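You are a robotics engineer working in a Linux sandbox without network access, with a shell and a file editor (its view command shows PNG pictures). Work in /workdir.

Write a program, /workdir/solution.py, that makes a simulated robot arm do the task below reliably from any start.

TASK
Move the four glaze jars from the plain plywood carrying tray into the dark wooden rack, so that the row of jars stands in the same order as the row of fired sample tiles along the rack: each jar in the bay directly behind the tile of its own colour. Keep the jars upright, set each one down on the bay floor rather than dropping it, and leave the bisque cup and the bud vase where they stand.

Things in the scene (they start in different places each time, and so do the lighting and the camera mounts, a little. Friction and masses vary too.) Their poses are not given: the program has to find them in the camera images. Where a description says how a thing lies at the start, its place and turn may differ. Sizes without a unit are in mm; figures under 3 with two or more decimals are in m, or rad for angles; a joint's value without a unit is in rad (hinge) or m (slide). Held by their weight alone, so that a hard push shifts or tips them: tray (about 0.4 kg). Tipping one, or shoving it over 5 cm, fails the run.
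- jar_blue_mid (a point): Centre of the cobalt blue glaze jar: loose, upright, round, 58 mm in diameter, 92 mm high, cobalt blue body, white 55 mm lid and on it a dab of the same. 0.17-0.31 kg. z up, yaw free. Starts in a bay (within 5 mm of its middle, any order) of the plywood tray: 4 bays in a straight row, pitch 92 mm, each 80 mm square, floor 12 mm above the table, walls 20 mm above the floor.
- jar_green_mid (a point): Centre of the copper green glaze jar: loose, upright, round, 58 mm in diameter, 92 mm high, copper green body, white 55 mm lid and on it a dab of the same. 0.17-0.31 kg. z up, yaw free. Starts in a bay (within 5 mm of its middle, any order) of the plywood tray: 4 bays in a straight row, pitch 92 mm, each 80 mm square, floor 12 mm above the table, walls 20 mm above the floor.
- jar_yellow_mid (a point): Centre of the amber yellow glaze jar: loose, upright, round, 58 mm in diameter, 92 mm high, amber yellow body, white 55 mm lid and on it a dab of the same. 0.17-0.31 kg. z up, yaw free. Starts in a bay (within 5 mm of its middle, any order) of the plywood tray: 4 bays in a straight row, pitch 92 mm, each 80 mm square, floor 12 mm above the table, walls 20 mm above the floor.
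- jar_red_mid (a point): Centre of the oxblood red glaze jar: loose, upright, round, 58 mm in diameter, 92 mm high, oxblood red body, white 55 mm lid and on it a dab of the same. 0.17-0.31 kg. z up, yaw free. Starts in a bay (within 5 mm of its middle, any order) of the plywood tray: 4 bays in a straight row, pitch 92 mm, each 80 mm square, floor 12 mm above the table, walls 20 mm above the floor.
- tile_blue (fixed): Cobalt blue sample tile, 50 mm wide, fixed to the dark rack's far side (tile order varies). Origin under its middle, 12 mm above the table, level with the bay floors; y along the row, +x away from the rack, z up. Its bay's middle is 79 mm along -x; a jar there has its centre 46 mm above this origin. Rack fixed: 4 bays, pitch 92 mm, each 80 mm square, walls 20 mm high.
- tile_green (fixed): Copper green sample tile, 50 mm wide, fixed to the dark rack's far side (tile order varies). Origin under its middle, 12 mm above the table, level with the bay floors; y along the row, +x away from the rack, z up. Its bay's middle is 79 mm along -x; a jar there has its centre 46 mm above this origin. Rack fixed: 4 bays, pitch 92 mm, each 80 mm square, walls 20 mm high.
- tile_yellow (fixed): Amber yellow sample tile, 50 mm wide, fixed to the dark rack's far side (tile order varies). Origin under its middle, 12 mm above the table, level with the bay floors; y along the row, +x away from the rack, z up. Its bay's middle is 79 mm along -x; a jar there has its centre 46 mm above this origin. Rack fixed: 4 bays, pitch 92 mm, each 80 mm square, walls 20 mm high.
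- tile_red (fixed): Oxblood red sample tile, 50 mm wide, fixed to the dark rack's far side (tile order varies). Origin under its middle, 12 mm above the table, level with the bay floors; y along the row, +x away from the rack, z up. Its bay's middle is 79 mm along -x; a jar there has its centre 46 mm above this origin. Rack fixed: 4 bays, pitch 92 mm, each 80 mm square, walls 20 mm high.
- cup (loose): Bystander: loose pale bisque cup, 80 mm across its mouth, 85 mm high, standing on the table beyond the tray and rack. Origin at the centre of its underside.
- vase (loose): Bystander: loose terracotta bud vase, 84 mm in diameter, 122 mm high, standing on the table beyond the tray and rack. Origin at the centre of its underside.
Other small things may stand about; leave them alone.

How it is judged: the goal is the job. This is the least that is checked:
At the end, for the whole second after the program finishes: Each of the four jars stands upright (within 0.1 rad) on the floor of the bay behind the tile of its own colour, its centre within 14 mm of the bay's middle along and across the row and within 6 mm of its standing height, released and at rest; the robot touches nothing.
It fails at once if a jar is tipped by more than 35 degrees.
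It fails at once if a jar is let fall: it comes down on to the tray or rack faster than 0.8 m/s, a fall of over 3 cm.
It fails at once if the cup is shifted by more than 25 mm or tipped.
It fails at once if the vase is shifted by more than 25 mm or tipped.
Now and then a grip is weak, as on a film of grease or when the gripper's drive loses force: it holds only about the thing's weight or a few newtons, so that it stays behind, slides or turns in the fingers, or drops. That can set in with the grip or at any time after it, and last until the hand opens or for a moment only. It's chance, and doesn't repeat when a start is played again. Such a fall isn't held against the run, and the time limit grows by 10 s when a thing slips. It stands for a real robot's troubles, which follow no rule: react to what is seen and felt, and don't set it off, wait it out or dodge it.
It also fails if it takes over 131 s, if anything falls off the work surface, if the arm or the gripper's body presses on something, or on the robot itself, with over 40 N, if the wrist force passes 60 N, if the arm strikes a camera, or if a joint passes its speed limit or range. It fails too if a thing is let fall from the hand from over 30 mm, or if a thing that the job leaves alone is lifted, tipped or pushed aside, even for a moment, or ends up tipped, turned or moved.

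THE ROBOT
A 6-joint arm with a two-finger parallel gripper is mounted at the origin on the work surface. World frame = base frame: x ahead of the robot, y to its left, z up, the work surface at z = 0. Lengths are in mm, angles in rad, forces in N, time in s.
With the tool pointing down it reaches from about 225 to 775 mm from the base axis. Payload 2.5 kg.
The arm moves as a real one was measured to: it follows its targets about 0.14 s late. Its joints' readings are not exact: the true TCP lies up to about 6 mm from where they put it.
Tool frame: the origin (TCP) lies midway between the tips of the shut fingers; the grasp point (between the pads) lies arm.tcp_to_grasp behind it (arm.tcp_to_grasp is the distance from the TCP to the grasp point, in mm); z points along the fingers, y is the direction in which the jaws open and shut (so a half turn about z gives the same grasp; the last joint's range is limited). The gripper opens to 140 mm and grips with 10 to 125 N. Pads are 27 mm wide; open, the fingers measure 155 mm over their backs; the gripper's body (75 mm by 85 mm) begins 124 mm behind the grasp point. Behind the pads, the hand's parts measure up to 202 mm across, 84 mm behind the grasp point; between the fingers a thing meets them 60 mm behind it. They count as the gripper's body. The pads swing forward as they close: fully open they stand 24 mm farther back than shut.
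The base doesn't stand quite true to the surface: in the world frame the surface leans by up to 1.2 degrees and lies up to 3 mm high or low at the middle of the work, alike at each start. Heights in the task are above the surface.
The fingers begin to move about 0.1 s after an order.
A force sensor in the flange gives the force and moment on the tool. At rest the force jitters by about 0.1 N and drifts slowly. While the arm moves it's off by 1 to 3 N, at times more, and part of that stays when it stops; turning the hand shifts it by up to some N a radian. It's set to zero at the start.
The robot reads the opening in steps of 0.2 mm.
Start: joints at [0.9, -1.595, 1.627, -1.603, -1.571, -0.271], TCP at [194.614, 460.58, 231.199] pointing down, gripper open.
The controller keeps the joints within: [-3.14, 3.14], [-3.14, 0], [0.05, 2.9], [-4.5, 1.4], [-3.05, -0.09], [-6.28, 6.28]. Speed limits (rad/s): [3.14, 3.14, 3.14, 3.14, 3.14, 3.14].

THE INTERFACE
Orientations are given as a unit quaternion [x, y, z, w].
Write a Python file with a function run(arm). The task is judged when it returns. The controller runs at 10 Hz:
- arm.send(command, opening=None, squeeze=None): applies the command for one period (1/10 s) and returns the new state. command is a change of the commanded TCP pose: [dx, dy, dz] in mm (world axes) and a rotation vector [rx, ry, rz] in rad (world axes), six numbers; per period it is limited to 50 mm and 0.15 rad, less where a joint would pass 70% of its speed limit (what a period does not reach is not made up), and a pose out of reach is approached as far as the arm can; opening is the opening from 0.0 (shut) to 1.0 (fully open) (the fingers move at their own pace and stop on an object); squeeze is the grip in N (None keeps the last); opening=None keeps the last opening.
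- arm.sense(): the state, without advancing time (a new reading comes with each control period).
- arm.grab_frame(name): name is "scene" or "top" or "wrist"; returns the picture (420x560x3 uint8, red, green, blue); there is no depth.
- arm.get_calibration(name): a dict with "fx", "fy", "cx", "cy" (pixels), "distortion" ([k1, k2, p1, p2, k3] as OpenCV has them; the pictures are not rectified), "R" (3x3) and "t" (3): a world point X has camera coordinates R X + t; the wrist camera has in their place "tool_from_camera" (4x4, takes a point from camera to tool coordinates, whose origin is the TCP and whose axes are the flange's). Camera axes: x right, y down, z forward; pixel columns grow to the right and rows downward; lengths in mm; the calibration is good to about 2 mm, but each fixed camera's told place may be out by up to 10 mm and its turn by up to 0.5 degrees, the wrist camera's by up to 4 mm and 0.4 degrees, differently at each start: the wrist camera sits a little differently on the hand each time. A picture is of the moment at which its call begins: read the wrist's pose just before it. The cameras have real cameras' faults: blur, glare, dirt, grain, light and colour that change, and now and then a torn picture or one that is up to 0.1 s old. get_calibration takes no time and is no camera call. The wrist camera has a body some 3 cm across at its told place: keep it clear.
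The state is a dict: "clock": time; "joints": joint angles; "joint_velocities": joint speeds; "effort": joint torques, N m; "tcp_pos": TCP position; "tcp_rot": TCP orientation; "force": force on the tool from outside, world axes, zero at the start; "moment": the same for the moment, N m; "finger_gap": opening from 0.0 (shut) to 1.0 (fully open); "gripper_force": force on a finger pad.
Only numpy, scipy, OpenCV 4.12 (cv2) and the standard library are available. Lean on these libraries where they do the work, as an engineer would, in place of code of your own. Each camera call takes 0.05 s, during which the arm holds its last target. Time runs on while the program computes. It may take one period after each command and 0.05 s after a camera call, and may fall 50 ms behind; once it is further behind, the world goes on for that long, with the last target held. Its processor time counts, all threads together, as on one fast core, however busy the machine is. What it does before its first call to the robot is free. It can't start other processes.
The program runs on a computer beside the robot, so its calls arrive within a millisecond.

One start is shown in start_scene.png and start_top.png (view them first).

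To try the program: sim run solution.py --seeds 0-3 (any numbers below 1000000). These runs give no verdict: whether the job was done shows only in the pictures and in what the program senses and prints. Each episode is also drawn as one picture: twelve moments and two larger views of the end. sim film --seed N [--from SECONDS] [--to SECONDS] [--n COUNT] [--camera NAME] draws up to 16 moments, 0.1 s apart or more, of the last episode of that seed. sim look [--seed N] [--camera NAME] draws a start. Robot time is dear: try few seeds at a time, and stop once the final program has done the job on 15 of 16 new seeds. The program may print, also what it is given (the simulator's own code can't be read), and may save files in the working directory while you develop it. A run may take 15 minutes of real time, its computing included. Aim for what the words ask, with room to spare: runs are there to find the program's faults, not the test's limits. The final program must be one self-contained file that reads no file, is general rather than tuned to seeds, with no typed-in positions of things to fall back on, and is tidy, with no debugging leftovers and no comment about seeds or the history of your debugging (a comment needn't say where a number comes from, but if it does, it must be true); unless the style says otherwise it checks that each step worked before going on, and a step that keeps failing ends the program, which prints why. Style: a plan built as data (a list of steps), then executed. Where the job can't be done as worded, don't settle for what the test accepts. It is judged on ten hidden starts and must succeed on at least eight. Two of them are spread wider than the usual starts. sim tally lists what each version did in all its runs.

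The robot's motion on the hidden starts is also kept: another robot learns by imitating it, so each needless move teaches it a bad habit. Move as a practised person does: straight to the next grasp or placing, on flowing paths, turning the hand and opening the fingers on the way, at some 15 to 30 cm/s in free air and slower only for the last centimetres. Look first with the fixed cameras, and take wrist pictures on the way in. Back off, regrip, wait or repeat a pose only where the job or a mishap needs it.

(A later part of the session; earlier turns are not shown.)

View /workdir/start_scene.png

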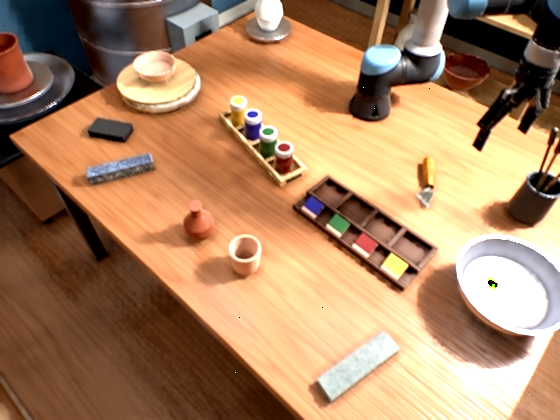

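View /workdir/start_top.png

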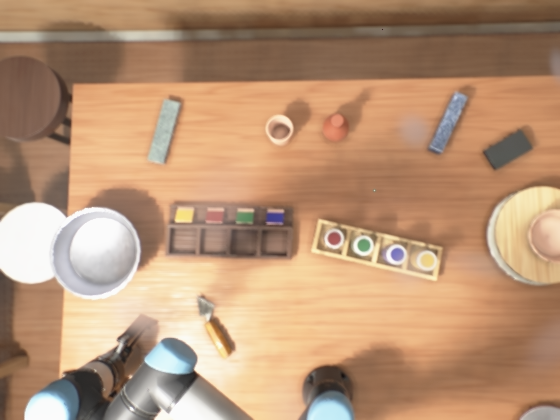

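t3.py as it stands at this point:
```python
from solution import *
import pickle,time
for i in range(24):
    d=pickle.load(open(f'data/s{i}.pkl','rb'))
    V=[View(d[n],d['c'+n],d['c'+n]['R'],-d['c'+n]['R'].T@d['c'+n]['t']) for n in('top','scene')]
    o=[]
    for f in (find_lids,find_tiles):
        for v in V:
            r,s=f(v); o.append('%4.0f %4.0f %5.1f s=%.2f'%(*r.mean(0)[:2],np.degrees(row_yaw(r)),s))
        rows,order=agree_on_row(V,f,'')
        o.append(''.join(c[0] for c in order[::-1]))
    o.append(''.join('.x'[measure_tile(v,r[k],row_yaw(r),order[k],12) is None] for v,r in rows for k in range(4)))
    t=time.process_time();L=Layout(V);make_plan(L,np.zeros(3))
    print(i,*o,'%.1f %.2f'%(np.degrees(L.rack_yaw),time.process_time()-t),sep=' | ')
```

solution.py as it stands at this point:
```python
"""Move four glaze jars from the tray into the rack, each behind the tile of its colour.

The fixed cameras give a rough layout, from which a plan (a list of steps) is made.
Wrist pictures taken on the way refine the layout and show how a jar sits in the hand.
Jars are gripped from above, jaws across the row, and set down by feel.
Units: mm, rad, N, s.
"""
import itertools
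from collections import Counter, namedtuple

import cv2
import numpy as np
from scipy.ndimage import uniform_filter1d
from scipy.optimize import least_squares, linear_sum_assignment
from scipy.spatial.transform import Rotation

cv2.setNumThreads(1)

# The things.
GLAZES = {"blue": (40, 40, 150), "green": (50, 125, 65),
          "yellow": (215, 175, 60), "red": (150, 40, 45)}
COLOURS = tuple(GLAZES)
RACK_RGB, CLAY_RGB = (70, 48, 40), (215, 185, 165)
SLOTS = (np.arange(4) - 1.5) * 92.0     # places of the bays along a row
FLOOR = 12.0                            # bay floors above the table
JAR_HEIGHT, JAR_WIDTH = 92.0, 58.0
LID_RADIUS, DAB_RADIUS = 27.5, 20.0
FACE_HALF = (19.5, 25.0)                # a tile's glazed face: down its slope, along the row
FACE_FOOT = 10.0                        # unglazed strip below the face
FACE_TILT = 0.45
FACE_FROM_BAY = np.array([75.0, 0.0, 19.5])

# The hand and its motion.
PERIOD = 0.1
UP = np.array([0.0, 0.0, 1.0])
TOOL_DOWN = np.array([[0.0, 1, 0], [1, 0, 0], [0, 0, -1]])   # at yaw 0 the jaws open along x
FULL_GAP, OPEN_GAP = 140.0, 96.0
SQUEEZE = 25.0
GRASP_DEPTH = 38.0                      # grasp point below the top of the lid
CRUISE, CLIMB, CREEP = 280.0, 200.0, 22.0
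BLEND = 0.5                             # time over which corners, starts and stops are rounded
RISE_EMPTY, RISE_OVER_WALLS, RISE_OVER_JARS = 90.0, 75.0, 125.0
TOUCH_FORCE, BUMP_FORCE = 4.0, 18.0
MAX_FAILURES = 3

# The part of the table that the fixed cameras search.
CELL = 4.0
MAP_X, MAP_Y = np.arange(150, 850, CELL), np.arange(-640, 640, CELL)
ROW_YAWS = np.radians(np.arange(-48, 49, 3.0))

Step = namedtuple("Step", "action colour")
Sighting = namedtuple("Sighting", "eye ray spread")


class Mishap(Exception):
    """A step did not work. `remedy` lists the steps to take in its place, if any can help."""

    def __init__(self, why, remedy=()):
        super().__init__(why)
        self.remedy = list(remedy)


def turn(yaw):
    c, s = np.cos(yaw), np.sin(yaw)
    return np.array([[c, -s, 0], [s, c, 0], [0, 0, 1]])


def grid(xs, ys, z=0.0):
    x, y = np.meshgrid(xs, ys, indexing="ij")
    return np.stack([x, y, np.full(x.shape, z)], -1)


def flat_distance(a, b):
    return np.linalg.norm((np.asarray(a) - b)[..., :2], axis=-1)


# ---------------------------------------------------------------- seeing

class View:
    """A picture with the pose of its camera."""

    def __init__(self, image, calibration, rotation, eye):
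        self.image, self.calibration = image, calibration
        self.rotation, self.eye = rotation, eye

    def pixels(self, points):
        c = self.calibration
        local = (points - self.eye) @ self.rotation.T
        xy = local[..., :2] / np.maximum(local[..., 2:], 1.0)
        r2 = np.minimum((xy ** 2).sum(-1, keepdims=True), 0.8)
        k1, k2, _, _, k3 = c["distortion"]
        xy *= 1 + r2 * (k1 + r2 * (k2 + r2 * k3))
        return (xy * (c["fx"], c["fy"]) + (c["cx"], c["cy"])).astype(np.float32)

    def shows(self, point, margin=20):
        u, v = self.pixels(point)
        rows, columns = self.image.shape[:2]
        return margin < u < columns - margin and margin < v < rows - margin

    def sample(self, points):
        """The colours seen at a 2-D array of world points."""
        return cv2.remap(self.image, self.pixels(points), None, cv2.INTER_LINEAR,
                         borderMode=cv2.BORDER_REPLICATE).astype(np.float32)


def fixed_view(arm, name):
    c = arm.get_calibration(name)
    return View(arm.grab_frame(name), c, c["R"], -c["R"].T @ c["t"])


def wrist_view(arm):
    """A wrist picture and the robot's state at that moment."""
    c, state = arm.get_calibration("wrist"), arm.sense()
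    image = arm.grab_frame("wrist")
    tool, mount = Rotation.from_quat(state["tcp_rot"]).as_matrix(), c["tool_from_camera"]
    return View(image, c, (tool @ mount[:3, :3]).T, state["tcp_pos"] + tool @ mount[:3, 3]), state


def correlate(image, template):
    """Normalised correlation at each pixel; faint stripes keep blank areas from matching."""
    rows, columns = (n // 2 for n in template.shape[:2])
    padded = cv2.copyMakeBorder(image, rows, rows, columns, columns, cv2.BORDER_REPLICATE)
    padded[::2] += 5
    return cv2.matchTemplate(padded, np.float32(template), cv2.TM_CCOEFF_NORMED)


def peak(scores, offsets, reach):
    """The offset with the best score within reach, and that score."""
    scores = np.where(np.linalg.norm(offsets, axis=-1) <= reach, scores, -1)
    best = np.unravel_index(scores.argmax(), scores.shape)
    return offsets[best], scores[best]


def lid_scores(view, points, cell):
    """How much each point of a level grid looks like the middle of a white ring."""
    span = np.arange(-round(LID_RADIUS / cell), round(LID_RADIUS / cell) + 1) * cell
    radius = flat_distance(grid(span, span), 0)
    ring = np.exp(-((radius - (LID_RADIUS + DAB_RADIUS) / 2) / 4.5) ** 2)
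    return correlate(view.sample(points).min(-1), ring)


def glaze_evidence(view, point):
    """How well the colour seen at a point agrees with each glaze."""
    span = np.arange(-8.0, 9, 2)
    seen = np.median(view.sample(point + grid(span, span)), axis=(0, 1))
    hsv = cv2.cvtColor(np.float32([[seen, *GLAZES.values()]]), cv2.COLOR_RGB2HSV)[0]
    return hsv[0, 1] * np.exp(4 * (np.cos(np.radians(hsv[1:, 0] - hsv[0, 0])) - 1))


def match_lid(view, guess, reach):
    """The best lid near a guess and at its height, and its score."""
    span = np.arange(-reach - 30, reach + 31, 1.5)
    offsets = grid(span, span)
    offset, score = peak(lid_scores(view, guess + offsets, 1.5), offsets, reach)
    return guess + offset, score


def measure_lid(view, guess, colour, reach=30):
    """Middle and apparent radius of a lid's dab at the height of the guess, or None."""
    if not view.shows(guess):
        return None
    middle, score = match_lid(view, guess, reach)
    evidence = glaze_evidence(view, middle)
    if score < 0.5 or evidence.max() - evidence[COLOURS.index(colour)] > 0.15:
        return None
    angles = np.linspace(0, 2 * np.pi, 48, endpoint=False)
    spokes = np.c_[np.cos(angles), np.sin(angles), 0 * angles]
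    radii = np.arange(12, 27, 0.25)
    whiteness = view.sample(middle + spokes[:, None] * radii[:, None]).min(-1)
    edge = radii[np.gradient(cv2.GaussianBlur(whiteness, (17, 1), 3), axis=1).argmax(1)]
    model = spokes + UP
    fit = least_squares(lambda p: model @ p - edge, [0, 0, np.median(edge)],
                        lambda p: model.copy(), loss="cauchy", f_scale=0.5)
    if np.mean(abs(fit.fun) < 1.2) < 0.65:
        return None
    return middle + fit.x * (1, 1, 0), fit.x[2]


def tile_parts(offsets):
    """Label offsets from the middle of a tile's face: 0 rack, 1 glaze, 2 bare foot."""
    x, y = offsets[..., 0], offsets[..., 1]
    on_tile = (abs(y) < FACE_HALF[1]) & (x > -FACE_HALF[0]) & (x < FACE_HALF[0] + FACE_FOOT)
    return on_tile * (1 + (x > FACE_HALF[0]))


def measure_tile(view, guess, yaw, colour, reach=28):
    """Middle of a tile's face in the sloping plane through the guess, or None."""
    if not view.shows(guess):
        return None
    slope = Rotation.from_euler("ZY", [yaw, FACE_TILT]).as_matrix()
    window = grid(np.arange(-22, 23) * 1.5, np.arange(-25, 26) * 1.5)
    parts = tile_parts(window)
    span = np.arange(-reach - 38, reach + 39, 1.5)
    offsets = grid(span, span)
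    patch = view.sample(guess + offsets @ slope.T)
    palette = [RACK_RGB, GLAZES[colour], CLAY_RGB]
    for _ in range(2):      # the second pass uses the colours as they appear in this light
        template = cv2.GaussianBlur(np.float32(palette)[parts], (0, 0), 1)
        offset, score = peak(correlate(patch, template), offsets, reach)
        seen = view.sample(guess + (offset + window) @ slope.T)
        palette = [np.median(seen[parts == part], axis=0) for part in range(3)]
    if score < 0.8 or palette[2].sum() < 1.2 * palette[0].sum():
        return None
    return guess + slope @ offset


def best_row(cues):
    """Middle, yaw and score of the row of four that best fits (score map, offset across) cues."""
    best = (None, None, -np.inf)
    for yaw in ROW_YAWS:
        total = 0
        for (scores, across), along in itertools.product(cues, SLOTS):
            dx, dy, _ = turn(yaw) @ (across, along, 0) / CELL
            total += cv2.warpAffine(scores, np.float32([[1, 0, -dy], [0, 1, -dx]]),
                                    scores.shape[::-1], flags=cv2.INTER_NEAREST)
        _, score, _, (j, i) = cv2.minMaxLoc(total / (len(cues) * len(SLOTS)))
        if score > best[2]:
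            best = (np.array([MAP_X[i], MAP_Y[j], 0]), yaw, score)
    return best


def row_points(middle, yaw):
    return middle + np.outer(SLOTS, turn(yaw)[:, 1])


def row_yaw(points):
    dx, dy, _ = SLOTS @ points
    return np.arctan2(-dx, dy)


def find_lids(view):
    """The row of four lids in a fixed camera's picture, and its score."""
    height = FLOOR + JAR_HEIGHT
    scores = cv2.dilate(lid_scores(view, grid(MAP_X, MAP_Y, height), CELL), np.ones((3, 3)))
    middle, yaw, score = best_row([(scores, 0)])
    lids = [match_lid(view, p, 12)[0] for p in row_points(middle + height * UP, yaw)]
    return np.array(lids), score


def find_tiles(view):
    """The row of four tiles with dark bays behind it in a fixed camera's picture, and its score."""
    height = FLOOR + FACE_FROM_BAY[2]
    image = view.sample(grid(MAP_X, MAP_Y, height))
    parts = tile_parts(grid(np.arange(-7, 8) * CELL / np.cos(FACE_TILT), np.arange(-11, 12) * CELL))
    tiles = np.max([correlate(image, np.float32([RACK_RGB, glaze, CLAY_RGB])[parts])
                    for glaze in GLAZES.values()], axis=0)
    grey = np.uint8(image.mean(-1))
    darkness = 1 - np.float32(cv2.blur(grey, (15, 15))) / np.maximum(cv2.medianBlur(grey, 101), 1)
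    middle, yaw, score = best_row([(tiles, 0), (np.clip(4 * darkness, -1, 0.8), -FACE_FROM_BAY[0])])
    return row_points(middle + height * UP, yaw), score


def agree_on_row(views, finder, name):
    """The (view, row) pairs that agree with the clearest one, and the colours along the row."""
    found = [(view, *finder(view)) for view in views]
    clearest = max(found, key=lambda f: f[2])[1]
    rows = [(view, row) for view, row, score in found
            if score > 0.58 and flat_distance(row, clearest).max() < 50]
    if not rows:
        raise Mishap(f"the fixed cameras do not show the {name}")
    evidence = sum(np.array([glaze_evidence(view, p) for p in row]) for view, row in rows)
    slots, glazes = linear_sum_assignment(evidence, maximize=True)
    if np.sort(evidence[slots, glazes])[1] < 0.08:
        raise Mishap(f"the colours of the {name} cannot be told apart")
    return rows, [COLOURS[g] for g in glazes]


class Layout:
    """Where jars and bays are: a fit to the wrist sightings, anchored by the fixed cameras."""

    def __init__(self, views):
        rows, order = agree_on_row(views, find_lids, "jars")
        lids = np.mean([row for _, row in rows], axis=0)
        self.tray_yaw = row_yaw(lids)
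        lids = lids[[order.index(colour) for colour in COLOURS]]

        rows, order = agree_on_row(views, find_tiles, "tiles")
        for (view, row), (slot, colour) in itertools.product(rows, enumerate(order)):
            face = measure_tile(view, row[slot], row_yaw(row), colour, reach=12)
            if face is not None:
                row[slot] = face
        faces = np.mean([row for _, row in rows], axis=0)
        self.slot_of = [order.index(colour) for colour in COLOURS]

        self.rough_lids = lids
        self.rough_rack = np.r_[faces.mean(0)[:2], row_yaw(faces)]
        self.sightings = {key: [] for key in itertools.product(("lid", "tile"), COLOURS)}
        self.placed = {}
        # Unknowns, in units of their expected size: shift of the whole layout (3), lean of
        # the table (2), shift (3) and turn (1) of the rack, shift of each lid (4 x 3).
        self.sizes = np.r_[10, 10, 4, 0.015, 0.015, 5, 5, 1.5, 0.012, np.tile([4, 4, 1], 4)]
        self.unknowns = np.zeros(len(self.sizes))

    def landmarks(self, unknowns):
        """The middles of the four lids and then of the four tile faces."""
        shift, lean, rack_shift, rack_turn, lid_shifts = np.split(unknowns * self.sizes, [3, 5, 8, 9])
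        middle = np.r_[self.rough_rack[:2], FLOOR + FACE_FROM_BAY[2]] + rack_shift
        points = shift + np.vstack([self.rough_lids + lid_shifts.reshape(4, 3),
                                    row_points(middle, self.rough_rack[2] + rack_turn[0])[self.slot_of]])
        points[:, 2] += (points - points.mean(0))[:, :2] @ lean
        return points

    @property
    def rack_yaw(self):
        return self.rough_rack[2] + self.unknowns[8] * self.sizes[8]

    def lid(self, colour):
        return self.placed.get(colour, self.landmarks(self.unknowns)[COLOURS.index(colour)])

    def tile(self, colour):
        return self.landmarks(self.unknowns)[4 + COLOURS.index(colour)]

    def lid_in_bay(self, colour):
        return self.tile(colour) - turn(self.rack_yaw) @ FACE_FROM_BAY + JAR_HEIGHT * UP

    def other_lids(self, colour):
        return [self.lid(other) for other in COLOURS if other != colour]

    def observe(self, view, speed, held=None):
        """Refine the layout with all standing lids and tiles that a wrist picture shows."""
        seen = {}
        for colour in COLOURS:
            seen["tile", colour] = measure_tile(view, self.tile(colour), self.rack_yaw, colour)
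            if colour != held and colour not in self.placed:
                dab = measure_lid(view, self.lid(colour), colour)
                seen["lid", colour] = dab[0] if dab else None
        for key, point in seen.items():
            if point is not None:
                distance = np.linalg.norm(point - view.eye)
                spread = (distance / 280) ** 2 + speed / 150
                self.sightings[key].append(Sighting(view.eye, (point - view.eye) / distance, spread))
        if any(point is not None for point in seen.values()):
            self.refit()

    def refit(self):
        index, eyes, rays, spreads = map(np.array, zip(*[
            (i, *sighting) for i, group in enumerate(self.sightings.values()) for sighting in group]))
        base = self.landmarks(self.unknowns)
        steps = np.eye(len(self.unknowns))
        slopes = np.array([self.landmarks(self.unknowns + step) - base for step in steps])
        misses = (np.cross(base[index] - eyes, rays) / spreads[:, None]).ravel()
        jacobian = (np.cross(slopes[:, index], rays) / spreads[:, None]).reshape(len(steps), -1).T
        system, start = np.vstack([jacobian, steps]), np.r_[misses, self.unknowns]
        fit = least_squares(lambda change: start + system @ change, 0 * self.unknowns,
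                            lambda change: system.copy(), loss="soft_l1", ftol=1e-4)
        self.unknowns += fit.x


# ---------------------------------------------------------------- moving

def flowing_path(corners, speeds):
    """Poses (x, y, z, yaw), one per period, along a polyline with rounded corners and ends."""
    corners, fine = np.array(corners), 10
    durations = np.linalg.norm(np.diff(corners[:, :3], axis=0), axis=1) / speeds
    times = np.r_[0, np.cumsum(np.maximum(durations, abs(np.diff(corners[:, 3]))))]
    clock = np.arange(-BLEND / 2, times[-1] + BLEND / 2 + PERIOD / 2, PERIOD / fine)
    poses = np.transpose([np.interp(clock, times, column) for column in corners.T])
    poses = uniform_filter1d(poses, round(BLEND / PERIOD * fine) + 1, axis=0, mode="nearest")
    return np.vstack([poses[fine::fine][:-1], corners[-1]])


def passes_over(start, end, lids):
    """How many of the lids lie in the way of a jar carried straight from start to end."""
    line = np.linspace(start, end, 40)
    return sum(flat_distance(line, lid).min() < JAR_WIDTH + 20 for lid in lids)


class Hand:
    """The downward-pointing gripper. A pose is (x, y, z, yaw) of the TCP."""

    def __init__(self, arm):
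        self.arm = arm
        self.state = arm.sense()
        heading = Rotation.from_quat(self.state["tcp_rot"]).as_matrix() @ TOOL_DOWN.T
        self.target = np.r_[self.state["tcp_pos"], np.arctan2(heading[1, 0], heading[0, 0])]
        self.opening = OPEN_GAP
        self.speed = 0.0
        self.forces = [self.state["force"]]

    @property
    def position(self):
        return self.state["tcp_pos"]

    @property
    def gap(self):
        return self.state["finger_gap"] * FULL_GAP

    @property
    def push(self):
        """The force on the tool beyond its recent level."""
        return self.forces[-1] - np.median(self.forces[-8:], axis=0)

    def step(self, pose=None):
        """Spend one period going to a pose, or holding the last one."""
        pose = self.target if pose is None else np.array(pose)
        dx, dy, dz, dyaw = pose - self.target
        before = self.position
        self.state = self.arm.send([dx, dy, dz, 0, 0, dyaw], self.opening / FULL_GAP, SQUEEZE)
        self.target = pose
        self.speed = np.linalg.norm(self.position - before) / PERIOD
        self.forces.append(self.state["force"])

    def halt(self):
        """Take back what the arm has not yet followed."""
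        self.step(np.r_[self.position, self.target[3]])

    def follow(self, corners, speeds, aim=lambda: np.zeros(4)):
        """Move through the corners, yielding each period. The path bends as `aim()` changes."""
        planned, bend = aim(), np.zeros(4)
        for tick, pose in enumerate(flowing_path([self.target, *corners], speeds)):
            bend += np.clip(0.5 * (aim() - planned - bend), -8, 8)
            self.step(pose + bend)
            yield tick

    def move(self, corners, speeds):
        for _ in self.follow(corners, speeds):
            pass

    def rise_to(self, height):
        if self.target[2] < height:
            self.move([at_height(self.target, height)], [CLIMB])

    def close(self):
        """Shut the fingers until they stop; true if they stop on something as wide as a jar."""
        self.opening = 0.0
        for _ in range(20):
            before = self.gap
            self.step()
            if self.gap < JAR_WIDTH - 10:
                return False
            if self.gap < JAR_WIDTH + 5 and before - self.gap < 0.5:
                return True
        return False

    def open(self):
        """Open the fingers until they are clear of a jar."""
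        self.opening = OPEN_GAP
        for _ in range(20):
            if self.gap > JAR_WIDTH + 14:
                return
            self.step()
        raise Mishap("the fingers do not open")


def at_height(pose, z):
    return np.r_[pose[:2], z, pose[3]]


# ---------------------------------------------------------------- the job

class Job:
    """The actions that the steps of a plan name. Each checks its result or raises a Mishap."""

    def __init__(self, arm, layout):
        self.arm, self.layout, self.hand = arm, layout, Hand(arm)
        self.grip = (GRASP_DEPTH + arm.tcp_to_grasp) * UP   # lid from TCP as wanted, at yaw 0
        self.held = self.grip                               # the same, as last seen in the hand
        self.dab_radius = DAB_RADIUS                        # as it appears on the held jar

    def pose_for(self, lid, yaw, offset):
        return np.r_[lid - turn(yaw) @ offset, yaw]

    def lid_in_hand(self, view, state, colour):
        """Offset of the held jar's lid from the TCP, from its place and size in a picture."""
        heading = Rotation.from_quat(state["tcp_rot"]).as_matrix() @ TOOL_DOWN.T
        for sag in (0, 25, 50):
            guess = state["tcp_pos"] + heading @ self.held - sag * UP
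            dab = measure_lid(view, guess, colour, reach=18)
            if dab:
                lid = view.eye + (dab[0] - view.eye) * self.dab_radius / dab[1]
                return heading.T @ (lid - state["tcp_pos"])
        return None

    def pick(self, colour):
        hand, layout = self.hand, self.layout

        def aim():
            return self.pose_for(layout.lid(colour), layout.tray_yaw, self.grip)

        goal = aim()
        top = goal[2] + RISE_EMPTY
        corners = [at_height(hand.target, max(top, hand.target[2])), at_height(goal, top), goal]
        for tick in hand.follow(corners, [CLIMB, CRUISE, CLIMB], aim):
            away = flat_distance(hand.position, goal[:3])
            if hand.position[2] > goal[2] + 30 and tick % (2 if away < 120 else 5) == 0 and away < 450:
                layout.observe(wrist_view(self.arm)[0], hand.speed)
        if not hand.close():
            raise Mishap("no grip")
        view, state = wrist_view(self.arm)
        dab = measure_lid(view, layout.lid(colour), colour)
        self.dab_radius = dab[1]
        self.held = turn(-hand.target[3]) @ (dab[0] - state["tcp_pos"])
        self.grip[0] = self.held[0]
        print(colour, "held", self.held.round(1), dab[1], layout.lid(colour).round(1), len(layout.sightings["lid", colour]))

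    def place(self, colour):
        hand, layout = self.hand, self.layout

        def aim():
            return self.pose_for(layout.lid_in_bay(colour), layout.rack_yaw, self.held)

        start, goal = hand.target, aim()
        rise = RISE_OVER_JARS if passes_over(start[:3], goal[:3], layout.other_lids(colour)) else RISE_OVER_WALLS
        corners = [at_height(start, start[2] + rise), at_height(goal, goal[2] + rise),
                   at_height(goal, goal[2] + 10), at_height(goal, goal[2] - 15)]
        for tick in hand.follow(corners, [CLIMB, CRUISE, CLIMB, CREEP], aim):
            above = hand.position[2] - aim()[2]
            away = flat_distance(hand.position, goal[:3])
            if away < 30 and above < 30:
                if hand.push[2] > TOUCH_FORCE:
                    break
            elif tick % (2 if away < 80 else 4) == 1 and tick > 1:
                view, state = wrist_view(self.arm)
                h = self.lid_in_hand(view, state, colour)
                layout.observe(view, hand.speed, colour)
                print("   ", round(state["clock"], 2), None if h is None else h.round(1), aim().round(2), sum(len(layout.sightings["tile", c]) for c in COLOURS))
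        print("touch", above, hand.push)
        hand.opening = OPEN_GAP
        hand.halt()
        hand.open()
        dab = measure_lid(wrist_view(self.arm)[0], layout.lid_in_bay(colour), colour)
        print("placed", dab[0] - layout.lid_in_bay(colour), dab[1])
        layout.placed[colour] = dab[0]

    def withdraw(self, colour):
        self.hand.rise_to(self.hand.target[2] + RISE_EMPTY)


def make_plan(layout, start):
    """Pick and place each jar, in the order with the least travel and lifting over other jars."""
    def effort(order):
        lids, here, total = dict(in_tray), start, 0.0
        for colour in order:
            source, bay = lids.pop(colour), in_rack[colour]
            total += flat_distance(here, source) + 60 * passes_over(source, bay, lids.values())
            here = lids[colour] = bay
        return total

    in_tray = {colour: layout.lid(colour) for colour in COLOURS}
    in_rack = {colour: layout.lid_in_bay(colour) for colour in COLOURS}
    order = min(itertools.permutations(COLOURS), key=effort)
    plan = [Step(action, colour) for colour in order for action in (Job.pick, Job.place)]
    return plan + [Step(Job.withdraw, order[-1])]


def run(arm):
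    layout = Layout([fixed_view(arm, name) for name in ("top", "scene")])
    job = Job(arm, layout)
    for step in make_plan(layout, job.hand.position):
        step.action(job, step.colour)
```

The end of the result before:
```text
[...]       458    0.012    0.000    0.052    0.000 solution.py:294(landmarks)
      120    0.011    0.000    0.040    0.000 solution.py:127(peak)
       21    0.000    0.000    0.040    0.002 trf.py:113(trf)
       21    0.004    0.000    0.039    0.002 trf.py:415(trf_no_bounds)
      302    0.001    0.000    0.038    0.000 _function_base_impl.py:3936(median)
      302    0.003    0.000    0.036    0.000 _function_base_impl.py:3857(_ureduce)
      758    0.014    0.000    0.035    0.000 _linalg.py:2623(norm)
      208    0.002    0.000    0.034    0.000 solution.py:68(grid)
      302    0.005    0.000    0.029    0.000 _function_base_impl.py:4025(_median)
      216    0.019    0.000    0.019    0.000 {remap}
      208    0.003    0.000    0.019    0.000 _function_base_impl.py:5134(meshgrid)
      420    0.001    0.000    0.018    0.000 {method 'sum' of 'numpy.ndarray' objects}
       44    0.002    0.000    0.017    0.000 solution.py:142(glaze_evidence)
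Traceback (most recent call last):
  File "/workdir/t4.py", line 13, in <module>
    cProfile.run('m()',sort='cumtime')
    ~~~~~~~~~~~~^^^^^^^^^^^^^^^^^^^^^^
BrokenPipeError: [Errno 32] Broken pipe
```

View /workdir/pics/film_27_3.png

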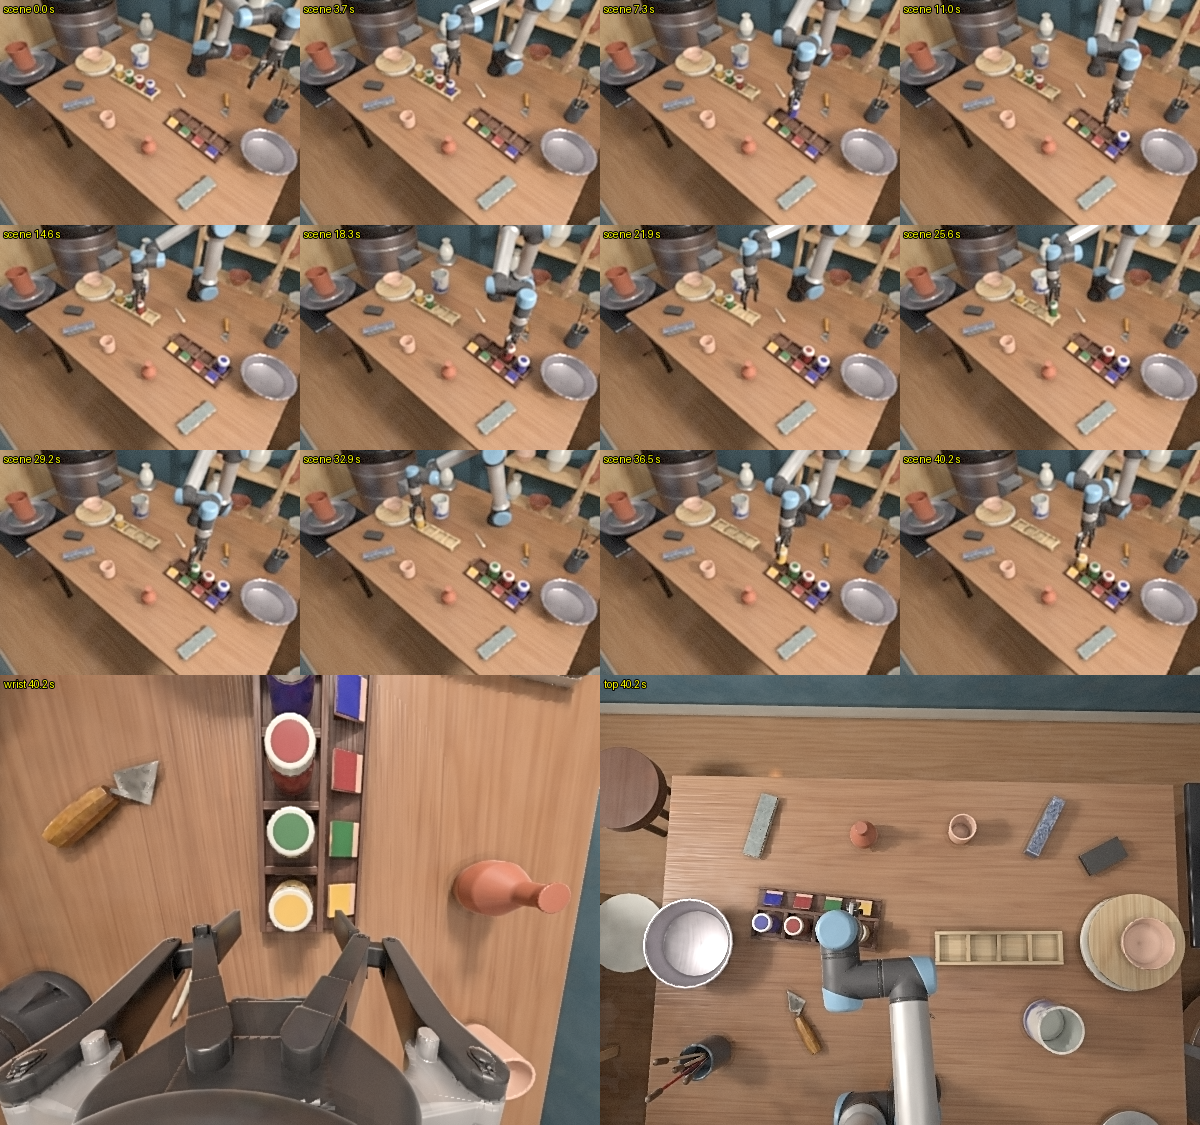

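```bash
cd /workdir; cat > ed.py <<'E'
import re
s=open('solution.py').read()
def between(a,b,new):
    global s
    i=s.index(a); j=s.index(b,i) if b else len(s); s=s[:i]+new+s[j:]
def rep(a,b):
    global s
    assert s.count(a)==1,a; s=s.replace(a,b)
def save(): open('solution.py','w').write(s)
E
cat > e1.py <<'E'
from ed import *
between('SQUEEZE =','# The part of the table','''SQUEEZE = 14.0                          # ample for the weight, yet a jar gives way if pressed down
GRASP_DEPTH = 38.0                      # grasp point below the top of the lid
CRUISE, CLIMB, CREEP = 265.0, 200.0, 15.0
BLEND = 0.5                             # time over which corners, starts and stops are rounded
PATH_STEP = 0.005
RISE_EMPTY, RISE_OVER_WALLS, RISE_OVER_JARS = 90.0, 75.0, 125.0
TOUCH_FORCE, BUMP_FORCE = 3.5, 15.0
SLIP = 6.0                              # a lid that moves this far in the hand has slipped
BAY_PLAY = 12.0                         # farthest that a jar inside a bay is from its middle
MAX_FAILURES = 4

''')
between('class Mishap','def turn','''class Mishap(Exception):
    """A step did not work."""


''')
between('def correlate','def glaze_evidence','''def correlate(view, middle, axes, cell, reach, template, channel=None):
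    """Points of a plane around `middle`, and how well the template matches at each.

    `channel` reduces the picture's colours to one, for a template of one channel.
    """
    counts = np.ceil(np.broadcast_to(reach, 2) / cell).astype(int)
    rows, columns = (n // 2 for n in template.shape[:2])
    points = middle + window(cell, counts[0] + rows, counts[1] + columns) @ axes.T
    patch = view.sample(points)
    if channel:
        patch = channel.reduce(cv2.split(patch))
    patch[::2] += 5     # faint stripes keep blank areas from matching
    scores = cv2.matchTemplate(patch, np.float32(template), cv2.TM_CCOEFF_NORMED)
    return points[rows:-rows, columns:-columns], scores


def peak(points, scores):
    best = np.unravel_index(scores.argmax(), scores.shape)
    return points[best], scores[best]


def lid_scores(view, middle, cell, reach):
    """Level points around `middle`, and how much each looks like the middle of a white ring."""
    count = round(LID_RADIUS / cell)
    radius = flat_distance(window(cell, count, count), 0)
    ring = np.exp(-((radius - (LID_RADIUS + DAB_RADIUS) / 2) / 4.5) ** 2)
    return correlate(view, middle, np.eye(3), cell, reach, ring, np.minimum)


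''')
between('def grid','def flat_distance','''def window(cell, rows, columns):
    """A level grid of offsets that runs so many cells each way from its middle."""
    return np.moveaxis(np.mgrid[-rows:rows + 1, -columns:columns + 1, :1][..., 0], 0, -1) * cell


''')
rep('''    span = np.arange(-8.0, 9, 2)
    seen = np.median(view.sample(point + grid(span, span)), axis=(0, 1))''','''    seen = np.median(view.sample(point + window(2.0, 4, 4)), axis=(0, 1))''')
between('def match_lid','def measure_lid','')
rep('match_lid(view, guess, reach)','peak(*lid_scores(view, guess, 1.5, reach))')
between('    window = grid(np.arange(-22','def best_row','''    template = np.float32([RACK_RGB, GLAZES[colour], CLAY_RGB])[tile_parts(window(3.3, 10, 11))]
    middle, score = peak(*correlate(view, guess, slope, 3.3, reach, template))
    if score < 0.4:
        return None
    # A finer match, with the colours as they appear in this light.
    offsets = window(1.3, 25, 25)
    parts, seen = tile_parts(offsets), view.sample(middle + offsets @ slope.T)
    palette = np.array([np.median(seen[parts == part], axis=0) for part in range(3)])
    middle, score = peak(*correlate(view, middle, slope, 1.3, 5, cv2.GaussianBlur(palette[parts], (0, 0), 1)))
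    return middle if score > 0.8 and palette[2].sum() > 1.2 * palette[0].sum() else None


''')
between('def best_row','def row_points','''def best_row(points, cues):
    """The row of four map points that best fits (score map, offset across) cues, and its score."""
    best = (None, -np.inf)
    for yaw in ROW_YAWS:
        total = 0
        for (scores, across), along in itertools.product(cues, SLOTS):
            dx, dy, _ = turn(yaw) @ (across, along, 0) / CELL
            total += cv2.warpAffine(scores, np.float32([[1, 0, -dy], [0, 1, -dx]]),
                                    scores.shape[::-1], flags=cv2.INTER_NEAREST)
        middle, score = peak(points, total / (len(cues) * len(SLOTS)))
        if score > best[1]:
            best = (row_points(middle, yaw), score)
    return best


''')
between('def find_lids','def agree_on_row','''def find_lids(view):
    """The row of four lids in a fixed camera's picture, and its score."""
    points, scores = lid_scores(view, MAP_MIDDLE + (FLOOR + JAR_HEIGHT) * UP, CELL, MAP_REACH)
    row, score = best_row(points, [(cv2.dilate(scores, np.ones((3, 3))), 0)])
    return np.array([peak(*lid_scores(view, lid, 1.5, 10))[0] for lid in row]), score


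def find_tiles(view):
    """The row of four tiles with dark bays behind it in a fixed camera's picture, and its score."""
    parts = tile_parts(window(CELL, 7, 11) / (np.cos(FACE_TILT), 1, 1))
    points, tiles = correlate(view, MAP_MIDDLE + (FLOOR + FACE_FROM_BAY[2]) * UP, np.eye(3), CELL,
                              MAP_REACH, np.array([0, 0.7, 1])[parts], np.maximum)
    grey = np.uint8(cv2.cvtColor(view.sample(points), cv2.COLOR_RGB2GRAY))
    darkness = 1 - np.float32(cv2.blur(grey, (15, 15))) / np.maximum(cv2.medianBlur(grey, 101), 1)
    return best_row(points, [(tiles, 0), (np.clip(4 * darkness, -1, 0.8), -FACE_FROM_BAY[0])])


def find_stray_lid(view, colour, others):
    """The lid of an upright jar of this colour anywhere in a picture, or None."""
    points, scores = lid_scores(view, MAP_MIDDLE + (FLOOR / 2 + JAR_HEIGHT) * UP, CELL, MAP_REACH)
    for lid in others:
        scores[flat_distance(points, lid) < LID_RADIUS] = 0
    for _ in range(6):
        point, _ = peak(points, scores)
        scores[flat_distance(points, point) < LID_RADIUS] = 0
        dab = measure_lid(view, point, colour, reach=8)
        if dab and glaze_evidence(view, point)[COLOURS.index(colour)] > 0.15:
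            return dab.middle
    return None


''')
rep('MAP_X, MAP_Y = np.arange(150, 850, CELL), np.arange(-640, 640, CELL)','MAP_MIDDLE, MAP_REACH = np.array([500.0, 0.0, 0.0]), (350, 640)')
rep('Sighting = ','Dab = namedtuple("Dab", "middle radius")\nSighting = ')
rep('return middle + fit.x * (1, 1, 0), fit.x[2]','return Dab(middle + fit.x * (1, 1, 0), fit.x[2])')
rep('27.5, 20.0','27.5, 20.5')
rep('''        self.tray_yaw = row_yaw(lids)
''','''        self.grasp_yaw = dict.fromkeys(COLOURS, row_yaw(lids))
''')
rep('''        self.placed = {}
''','''        self.heights = {}
        self.placed = {}
''')
rep('dab[0] if dab else None','dab.middle if dab else None')
between('    def refit','# ------','''    def note_touch(self, colour, lid_height):
        """Refine the layout with the height at which a jar came to stand in its bay."""
        self.heights[4 + COLOURS.index(colour)] = lid_height - JAR_HEIGHT + FACE_FROM_BAY[2]
        self.refit()

    def relocate(self, colour, lid):
        """Start afresh on a jar that has been moved, and choose how the jaws should meet it."""
        i = COLOURS.index(colour)
        self.placed.pop(colour, None)
        moved = lid - self.lid(colour)
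        own = slice(9 + 3 * i, 12 + 3 * i)
        self.rough_lids[i] += moved + self.unknowns[own] * self.sizes[own]
        self.unknowns[own] = 0
        self.sightings["lid", colour].clear()
        if flat_distance(moved, 0) > 2 * BAY_PLAY:
            self.sizes[own] = 15, 15, 6

            def room(yaw):
                fingers = lid + np.outer([-1, 1], turn(yaw)[:, 0]) * OPEN_GAP / 2
                return min(65, *(flat_distance(fingers, other).min() for other in self.other_lids(colour)))

            self.grasp_yaw[colour] = max(self.rack_yaw + np.radians([0, 30, -30, 60, -60, -90]), key=room)

    def refit(self):
        base, steps = self.landmarks(self.unknowns), np.eye(len(self.unknowns))
        slopes = np.array([self.landmarks(self.unknowns + step) - base for step in steps])
        misses, gradients = [self.unknowns], [steps]
        for i, group in enumerate(self.sightings.values()):
            if group:
                eyes, rays, spreads = map(np.array, zip(*group))
                rays /= spreads[:, None]
                misses.append(np.cross(base[i] - eyes, rays).ravel())
                gradients.append(np.cross(slopes[:, i, None], rays).reshape(len(steps), -1).T)
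        for i, height in self.heights.items():
            misses.append([(base[i, 2] - height) / 0.3])
            gradients.append(slopes[:, i, 2] / 0.3)
        start, system = np.concatenate(misses), np.vstack(gradients)
        fit = least_squares(lambda change: start + system @ change, 0 * self.unknowns,
                            lambda change: system.copy(), loss="soft_l1", ftol=1e-4)
        self.unknowns += fit.x


''')
between('def flowing_path','def passes_over','''def at_height(pose, z):
    return np.r_[pose[:2], z, pose[3]]


def pose_for(lid, yaw, offset):
    """The pose that puts a lid at this offset from the TCP (given for yaw 0)."""
    return np.r_[lid - turn(yaw) @ offset, yaw]


def flowing_path(corners, speeds):
    """Poses, PATH_STEP apart in time, along a polyline with rounded corners and gentle ends."""
    corners = np.array(corners)
    durations = np.linalg.norm(np.diff(corners[:, :3], axis=0), axis=1) / speeds
    times = np.r_[0, np.cumsum(np.maximum(durations, abs(np.diff(corners[:, 3])) / TURN_RATE))]
    clock = np.arange(-BLEND / 2, times[-1] + BLEND / 2, PATH_STEP)
    poses = np.transpose([np.interp(clock, times, column) for column in corners.T])
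    return uniform_filter1d(poses, round(BLEND / PATH_STEP), axis=0, mode="nearest")


''')
rep('BLEND = 0.5','TURN_RATE = 1.0\nBLEND = 0.5')
between('        planned, bend =','    def move(','''        poses = flowing_path([self.target, *corners], speeds)
        planned, bend = aim(), np.zeros(4)
        index, behind = 0, 0.0
        for tick in itertools.count():
            # Time spent on a picture is made up over the next periods, to keep the pace even.
            behind = min(behind + self.arm.sense()["clock"] - self.state["clock"], PERIOD / 2)
            extra = min(behind, PERIOD / 4)
            behind -= extra
            index = min(index + round((PERIOD + extra) / PATH_STEP), len(poses) - 1)
            bend += np.clip(0.6 * (aim() - planned - bend), -8, 8)
            self.step(poses[index] + bend)
            yield tick
            if index == len(poses) - 1:
                return

''')
rep('''        self.forces = [self.state["force"]]
''','''        self.forces = deque([self.state["force"]], maxlen=9)
''')
rep('np.median(self.forces[-8:], axis=0)','np.median(self.forces, axis=0)')
rep('Counter, namedtuple','Counter, deque, namedtuple')
rep('''    @property
    def push''','''    @property
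    def empty(self):
        return self.gap < JAR_WIDTH - 12

    @property
    def firm(self):
        return self.state["gripper_force"] > SQUEEZE / 2

    @property
    def push''')
between('    def close(self)','    def open(','''    def close(self):
        """Shut the fingers until they stop; true if they then press on something as wide as a jar."""
        self.opening = 0.0
        for _ in range(20):
            before = self.gap
            self.step()
            if self.empty or (self.gap < JAR_WIDTH + 8 and abs(before - self.gap) < 0.5):
                return self.firm and not self.empty
        return False

''')
between('''

def at_height(pose, z):
    return np.r_[pose[:2], z, pose[3]]


# ---''','def make_plan','''

# ---------------------------------------------------------------- the job

class Job:
    """The actions that the steps of a plan name. Each checks its result or raises a Mishap."""

    def __init__(self, arm, layout):
        self.arm, self.layout, self.hand = arm, layout, Hand(arm)
        self.grip = (GRASP_DEPTH + arm.tcp_to_grasp) * UP   # wanted offset of a lid from the TCP
        self.held = self.grip.copy()                        # that offset as seen at the grasp
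        self.dab_radius = None                              # the dab's apparent size at the grasp
        self.slid = np.zeros(3)                             # how far the lid has moved since

    @property
    def hang(self):
        """Offset of the held jar's lid from the TCP, allowing for any sag."""
        return self.held + self.slid * UP

    def look(self, held=None):
        """Take a wrist picture, for the layout and to see whether a held jar has slid."""
        view, state = wrist_view(self.arm)
        self.layout.observe(view, self.hand.speed, held)
        if not (held and self.dab_radius):
            return
        heading = Rotation.from_quat(state["tcp_rot"]).as_matrix() @ TOOL_DOWN.T
        gripped = state["tcp_pos"] + heading @ self.held
        for sag in (0, 25, 50):
            dab = measure_lid(view, gripped + (self.slid[2] - sag) * UP, held, reach=15)
            if dab:
                lid = view.eye + (dab.middle - view.eye) * self.dab_radius / dab.radius
                self.slid = heading.T @ (lid - gripped)
                return

    def see_lid(self, colour, guess):
        """The dab of a lid near the resting hand, or None."""
        for _ in range(3):
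            dab = measure_lid(wrist_view(self.arm)[0], guess, colour)
            if dab:
                return dab
        return None

    def reach(self, colour):
        """Bring the open fingers down around a jar, steering by wrist pictures."""
        hand, layout = self.hand, self.layout
        sightings = layout.sightings["lid", colour]

        def aim():
            return pose_for(layout.lid(colour), layout.grasp_yaw[colour], self.grip)

        goal = aim()
        top = goal[2] + RISE_EMPTY
        if flat_distance(hand.target, goal) < 15 and abs(hand.target[3] - goal[3]) < 0.1:
            top = hand.target[2]
        corners = [at_height(hand.target, max(top, hand.target[2])), at_height(goal, top), goal]
        for tick in hand.follow(corners, [CLIMB, CRUISE, CLIMB], aim):
            away = flat_distance(hand.position, goal[:3])
            if np.linalg.norm(hand.push) > BUMP_FORCE:
                hand.halt()
                hand.rise_to(goal[2] + RISE_EMPTY)
                raise Mishap("the fingers met something on the way to the jar")
            if hand.position[2] > goal[2] + 35 and tick % (2 if away < 130 else 6) == 0 and away < 450:
                self.look()
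            if not sightings and away < 60 and hand.target[2] < goal[2] + self.grip[2]:
                hand.halt()
                raise Mishap("the wrist camera does not show the jar where expected")

    def grasp(self, colour):
        """Shut the fingers on the jar and note how it sits between them."""
        hand = self.hand
        if not hand.close():
            raise Mishap("the fingers have no firm hold of the jar")
        dab = self.see_lid(colour, self.layout.lid(colour))
        lid = dab.middle if dab else self.layout.lid(colour)
        self.held = turn(-hand.target[3]) @ (lid - hand.position)
        self.dab_radius = dab.radius if dab else None
        self.slid = np.zeros(3)
        if flat_distance(self.held, 0) > 10:
            raise Mishap("the jar sits off the middle of the pads")
        self.grip[0] = self.held[0]     # the jaws centre the jar, which shows the camera's offset

    def carry(self, colour, aim, rise, doubt, turn_back=False):
        """Carry the jar to `aim()` and lower it until it is felt to land.

        The last `doubt` mm are covered slowly. Returns "down", "blocked", or, if `turn_back`
        is set and the grip gives way at the outset, "slipped".
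        """
        hand, start, goal = self.hand, self.hand.target, aim()
        top = max(start[2], goal[2] + rise)
        corners = [at_height(start, top), at_height(goal, top),
                   at_height(goal, min(top, goal[2] + doubt)), at_height(goal, goal[2] - 16)]
        gap = hand.gap
        for tick in hand.follow(corners, [CLIMB, CRUISE, CLIMB, CREEP], aim):
            if hand.empty:
                hand.halt()
                raise Mishap("the jar slipped out of the fingers")
            gone, away = flat_distance([start[:3], aim()[:3]], hand.position)
            landing = away < 20 and hand.position[2] < aim()[2] + 30
            if (landing and hand.push[2] > TOUCH_FORCE) or np.linalg.norm(hand.push) > BUMP_FORCE:
                hand.halt()
                break
            if abs(hand.gap - gap) > 0.3 or not hand.firm or (
                    not landing and tick > 1 and tick % (2 if min(gone, away) < 70 else 4) == 1):
                gap = hand.gap
                self.look(colour)
            if turn_back and gone < min(away, 50) and (np.linalg.norm(self.slid) > SLIP or not hand.firm):
                hand.halt()
                return "slipped"
        if hand.position[2] > aim()[2] + 6:
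            self.look(colour)
        return "down" if landing and hand.position[2] < aim()[2] + 12 else "blocked"

    def place(self, colour):
        """Carry the jar to its bay and set it down; if that fails, set it back where it stood."""
        hand, layout = self.hand, self.layout
        source = hand.target

        def bay():
            return pose_for(layout.lid_in_bay(colour), layout.rack_yaw, self.hang)

        def back():
            return at_height(source, source[2] - self.slid[2])

        crowded = passes_over(source[:3], bay()[:3], layout.other_lids(colour))
        rise = RISE_OVER_JARS if crowded else RISE_OVER_WALLS
        outcome = self.carry(colour, bay, rise, 7 if layout.heights else 11, turn_back=True)
        if outcome == "blocked":
            hand.rise_to(bay()[2] + RISE_OVER_JARS)
            self.look(colour)
            outcome = self.carry(colour, bay, RISE_OVER_JARS, 11)
        if outcome == "slipped":
            self.carry(colour, back, 0, 7)
            raise Mishap("the jar slid in the fingers and was set back")
        if outcome == "blocked":
            self.carry(colour, back, RISE_OVER_JARS, 7)
            raise Mishap("the jar would not go into its bay and was set back")
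        layout.note_touch(colour, hand.position[2] + self.hang[2])

    def release(self, colour):
        """Open the fingers and see that the jar stays in the middle of its bay."""
        self.hand.open()
        wanted = self.layout.lid_in_bay(colour)
        dab = self.see_lid(colour, wanted)
        if dab and not self.layout.in_bay(colour, dab.middle):
            raise Mishap("the jar does not stand straight in its bay")
        self.layout.placed[colour] = dab.middle if dab else wanted

    def withdraw(self, _):
        """Lift the fingers clear of the jars."""
        self.hand.rise_to(max(lid[2] for lid in self.layout.placed.values()) + 35)

    def recover(self, colour):
        """After a mishap, find the jar again. Returns the steps still to be taken for it."""
        hand, layout = self.hand, self.layout
        hand.open()
        lid = self.find_nearby(colour)
        if lid is None:
            hand.rise_to(FLOOR + JAR_HEIGHT + 100)
            hand.step()
            lid = self.find_nearby(colour)
        if lid is None:
            lid = self.find_anywhere(colour)
        elif layout.in_bay(colour, lid):
            layout.placed[colour] = lid
            return []
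        layout.relocate(colour, lid)
        self.look()
        return transfer(colour)

    def find_nearby(self, colour):
        """The jar's lid, if the wrist camera shows it standing where it was or in its bay."""
        for guess in (self.layout.lid(colour), self.layout.lid_in_bay(colour)):
            dab = self.see_lid(colour, guess)
            if dab and abs(dab.radius - DAB_RADIUS) < 1.5:
                return dab.middle
        return None

    def find_anywhere(self, colour):
        views = [wrist_view(self.arm)[0], *fixed_views(self.arm)]
        for view in views:
            lid = find_stray_lid(view, colour, self.layout.other_lids(colour))
            if lid is not None:
                return lid
        raise Mishap("no camera shows the jar standing upright")


def transfer(colour):
    return [Step(action, colour) for action in (Job.reach, Job.grasp, Job.place, Job.release)]


''')
rep('''    def other_lids''','''    def in_bay(self, colour, lid):
        return abs(turn(-self.rack_yaw) @ (lid - self.lid_in_bay(colour))).max() < BAY_PLAY

    def other_lids''')
between('def fixed_view','def wrist_view','''def fixed_views(arm):
    calibrations = {name: arm.get_calibration(name) for name in ("top", "scene")}
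    return [View(arm.grab_frame(name), c, c["R"], -c["R"].T @ c["t"]) for name, c in calibrations.items()]


''')
between('    plan = [Step(action, colour) for colour in order',None,'''    return [step for colour in order for step in transfer(colour)] + [Step(Job.withdraw, None)]


def execute(plan, job):
    """Take the steps in turn; after a mishap, that jar's remaining steps are planned anew."""
    failures = Counter()
    while plan:
        step, *plan = plan
        try:
            plan = (step.action(job, step.colour) or []) + plan
        except Mishap as mishap:
            failures[step] += 1
            report = f"{step.action.__name__} {step.colour}: {mishap}"
            if failures[step] >= MAX_FAILURES:
                raise Mishap(f"{report} (failed {MAX_FAILURES} times)") from mishap
            print(report)
            plan = [Step(Job.recover, step.colour)] + [s for s in plan if s.colour != step.colour]


def survey(arm):
    """The layout as the fixed cameras show it; poor pictures are taken again."""
    for _ in range(MAX_FAILURES - 1):
        try:
            return Layout(fixed_views(arm))
        except Mishap as mishap:
            print(f"survey: {mishap}")
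    return Layout(fixed_views(arm))


def run(arm):
    try:
        layout = survey(arm)
        job = Job(arm, layout)
        execute(make_plan(layout, job.hand.position), job)
        print("Done: all four jars stand behind their tiles.")
    except Mishap as mishap:
        print(f"Stopped: {mishap}")
''')
save()
E
python3 e1.py; python3 t3.py
cat >> rec_tail.py <<'E'
np.set_printoptions(precision=1,suppress=True)
def _wrap(cls,name,after):
    f=getattr(cls,name)
    def g(s,*a,**k):
        r=f(s,*a,**k); after(s,r,*a); return r
    g.__name__=name; setattr(cls,name,g)
_t=lambda s:'%.1f'%s.hand.state['clock']
_wrap(Job,'grasp',lambda s,r,c:print(_t(s),c,'held',s.held,'r',s.dab_radius and round(s.dab_radius,2),'lid',s.layout.lid(c),'n',len(s.layout.sightings['lid',c])))
_wrap(Job,'carry',lambda s,r,c,aim,*a:print('  ',_t(s),r,'tcp',s.hand.position,'err',s.hand.position-aim()[:3],'slid',s.slid,'Fz %.0f'%max(f[2] for f in s.hand.forces),'tiles',[len(s.layout.sightings['tile',k]) for k in COLOURS]))
_wrap(Job,'release',lambda s,r,c:print('   off',s.layout.placed[c]-s.layout.lid_in_bay(c)))
_wrap(Job,'recover',lambda s,r,c:print('  ',_t(s),'recovered',s.layout.lid(c),len(r)))
E
```

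```text
0 |  446  267  -8.7 s=0.82 |  426  264  -9.0 s=0.70 | bygr |  524 -156   3.0 s=0.81 |  500 -160   3.0 s=0.74 | gybr | ........ | 2.6 0.31
1 |  509 -192  -5.5 s=0.81 |  526 -200  -5.8 s=0.69 | gbry |  584  244  -0.0 s=0.85 |  600  236  -0.0 s=0.79 | byrg | ........ | -1.1 0.25
2 |  507  226  12.9 s=0.86 |  502  236  12.7 s=0.69 | ybrg |  644 -212  -6.0 s=0.81 |  636 -192  -6.0 s=0.75 | gybr | ....xx.x | -6.0 0.29
3 |  430 -248   3.2 s=0.83 |  432 -242   2.8 s=0.69 | brgy |  548  300  -6.0 s=0.77 |  552  312  -6.0 s=0.77 | brgy | ........ | -4.6 0.36
4 |  541  230  15.8 s=0.84 |  539  227  15.9 s=0.72 | rygb |  596 -200  -6.0 s=0.76 |  604 -204  -3.0 s=0.73 | gbyr | ......x. | -4.6 0.38
5 |  480 -177  -0.2 s=0.83 |  481 -191  -0.4 s=0.71 | yrgb |  552  256  -6.0 s=0.82 |  552  256  -6.0 s=0.79 | gyrb | ........ | -6.6 0.22
6 |  481  228  16.7 s=0.86 |  495  233  16.6 s=0.74 | bgry |  576 -240  -0.0 s=0.74 |  592 -232  -3.0 s=0.71 | rgby | ...x.... | -2.1 0.23
7 |  495 -192   5.9 s=0.86 |  483 -186   5.2 s=0.71 | grby |  544  328   3.0 s=0.77 |  548  340   3.0 s=0.77 | ybgr | ........ | 4.2 0.22
8 |  446  209   1.9 s=0.84 |  458  212   1.1 s=0.65 | bgyr |  548 -240  -3.0 s=0.78 |  552 -236  -0.0 s=0.72 | byrg | ....xx.. | -1.8 0.21
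9 |  551 -252 -16.1 s=0.75 |  540 -246 -16.3 s=0.64 | byrg |  632  200   6.0 s=0.75 |  616  208   6.0 s=0.76 | ybrg | .x...... | 5.8 0.36
10 |  555  165   6.8 s=0.80 |  561  175   6.7 s=0.71 | rgby |  472 -188   3.0 s=0.81 |  468 -180   3.0 s=0.74 | ybgr | ........ | 4.2 0.31
11 |  407  274  13.2 s=0.58 |  416  270  12.3 s=0.74 | rbyg |  576 -172  -3.0 s=0.75 |  592 -172  -3.0 s=0.74 | bryg | x.xx.... | -3.9 0.30
12 |  370 -256 -22.8 s=0.80 |  374 -262 -23.1 s=0.67 | bgyr |  496  308  -6.0 s=0.80 |  500  304  -9.0 s=0.79 | rgyb | ........ | -6.3 0.21
13 |  549 -183 -11.6 s=0.88 |  535 -186 -12.1 s=0.67 | bgyr |  636  232  -6.0 s=0.75 |  624  228  -6.0 s=0.77 | rybg | ........ | -7.2 0.22
14 |  480 -221   6.7 s=0.84 |  485 -217   6.8 s=0.67 | bygr |  664  152  -0.0 s=0.75 |  664  156   3.0 s=0.77 | brgy | ........ | 3.4 0.27
15 |  459  180 -15.4 s=0.86 |  463  183 -16.1 s=0.73 | ybrg |  516 -252  -3.0 s=0.81 |  524 -240  -3.0 s=0.75 | gbyr | ........ | -2.3 0.22
16 |  439 -251  -2.3 s=0.81 |  456 -224  -3.2 s=0.63 | yrgb |  544  260   3.0 s=0.80 |  552  280   3.0 s=0.78 | brgy | ........ | 4.6 0.21
17 |  505  172   7.4 s=0.81 |  525  165   7.1 s=0.56 | bgyr |  416 -244  -0.0 s=0.76 |  432 -256  -0.0 s=0.71 | bgyr | ....x.xx | 0.9 0.25
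18 |  622 -177   3.4 s=0.75 |  626 -169   2.6 s=0.69 | gbry |  544  280  -0.0 s=0.75 |  548  292   3.0 s=0.79 | rygb | ...x.... | 0.5 0.20
19 |  474 -134 -18.6 s=0.87 |  457 -146 -19.2 s=0.69 | rgby |  572  280  -0.0 s=0.77 |  560  280  -0.0 s=0.77 | gybr | ........ | 0.5 0.21
20 |  468 -230  -1.8 s=0.84 |  466 -224  -3.0 s=0.68 | ybgr |  520  336   6.0 s=0.81 |  524  344   9.0 s=0.77 | gyrb | ........ | 6.7 0.22
21 |  451  202  12.1 s=0.85 |  442  191  11.7 s=0.75 | bygr |  524 -240  -6.0 s=0.79 |  520 -248  -6.0 s=0.75 | gbry | ........ | -5.5 0.21
22 |  484 -225 -12.7 s=0.81 |  476 -216 -12.9 s=0.75 | rgby |  560  212   3.0 s=0.75 |  556  224   9.0 s=0.73 | byrg | ........ | 5.0 0.21
23 |  442  275   2.2 s=0.84 |  439  288   2.3 s=0.74 | rybg |  544 -244  -3.0 s=0.80 |  548 -224  -3.0 s=0.75 | ybrg | ........ | -4.2 0.22
```

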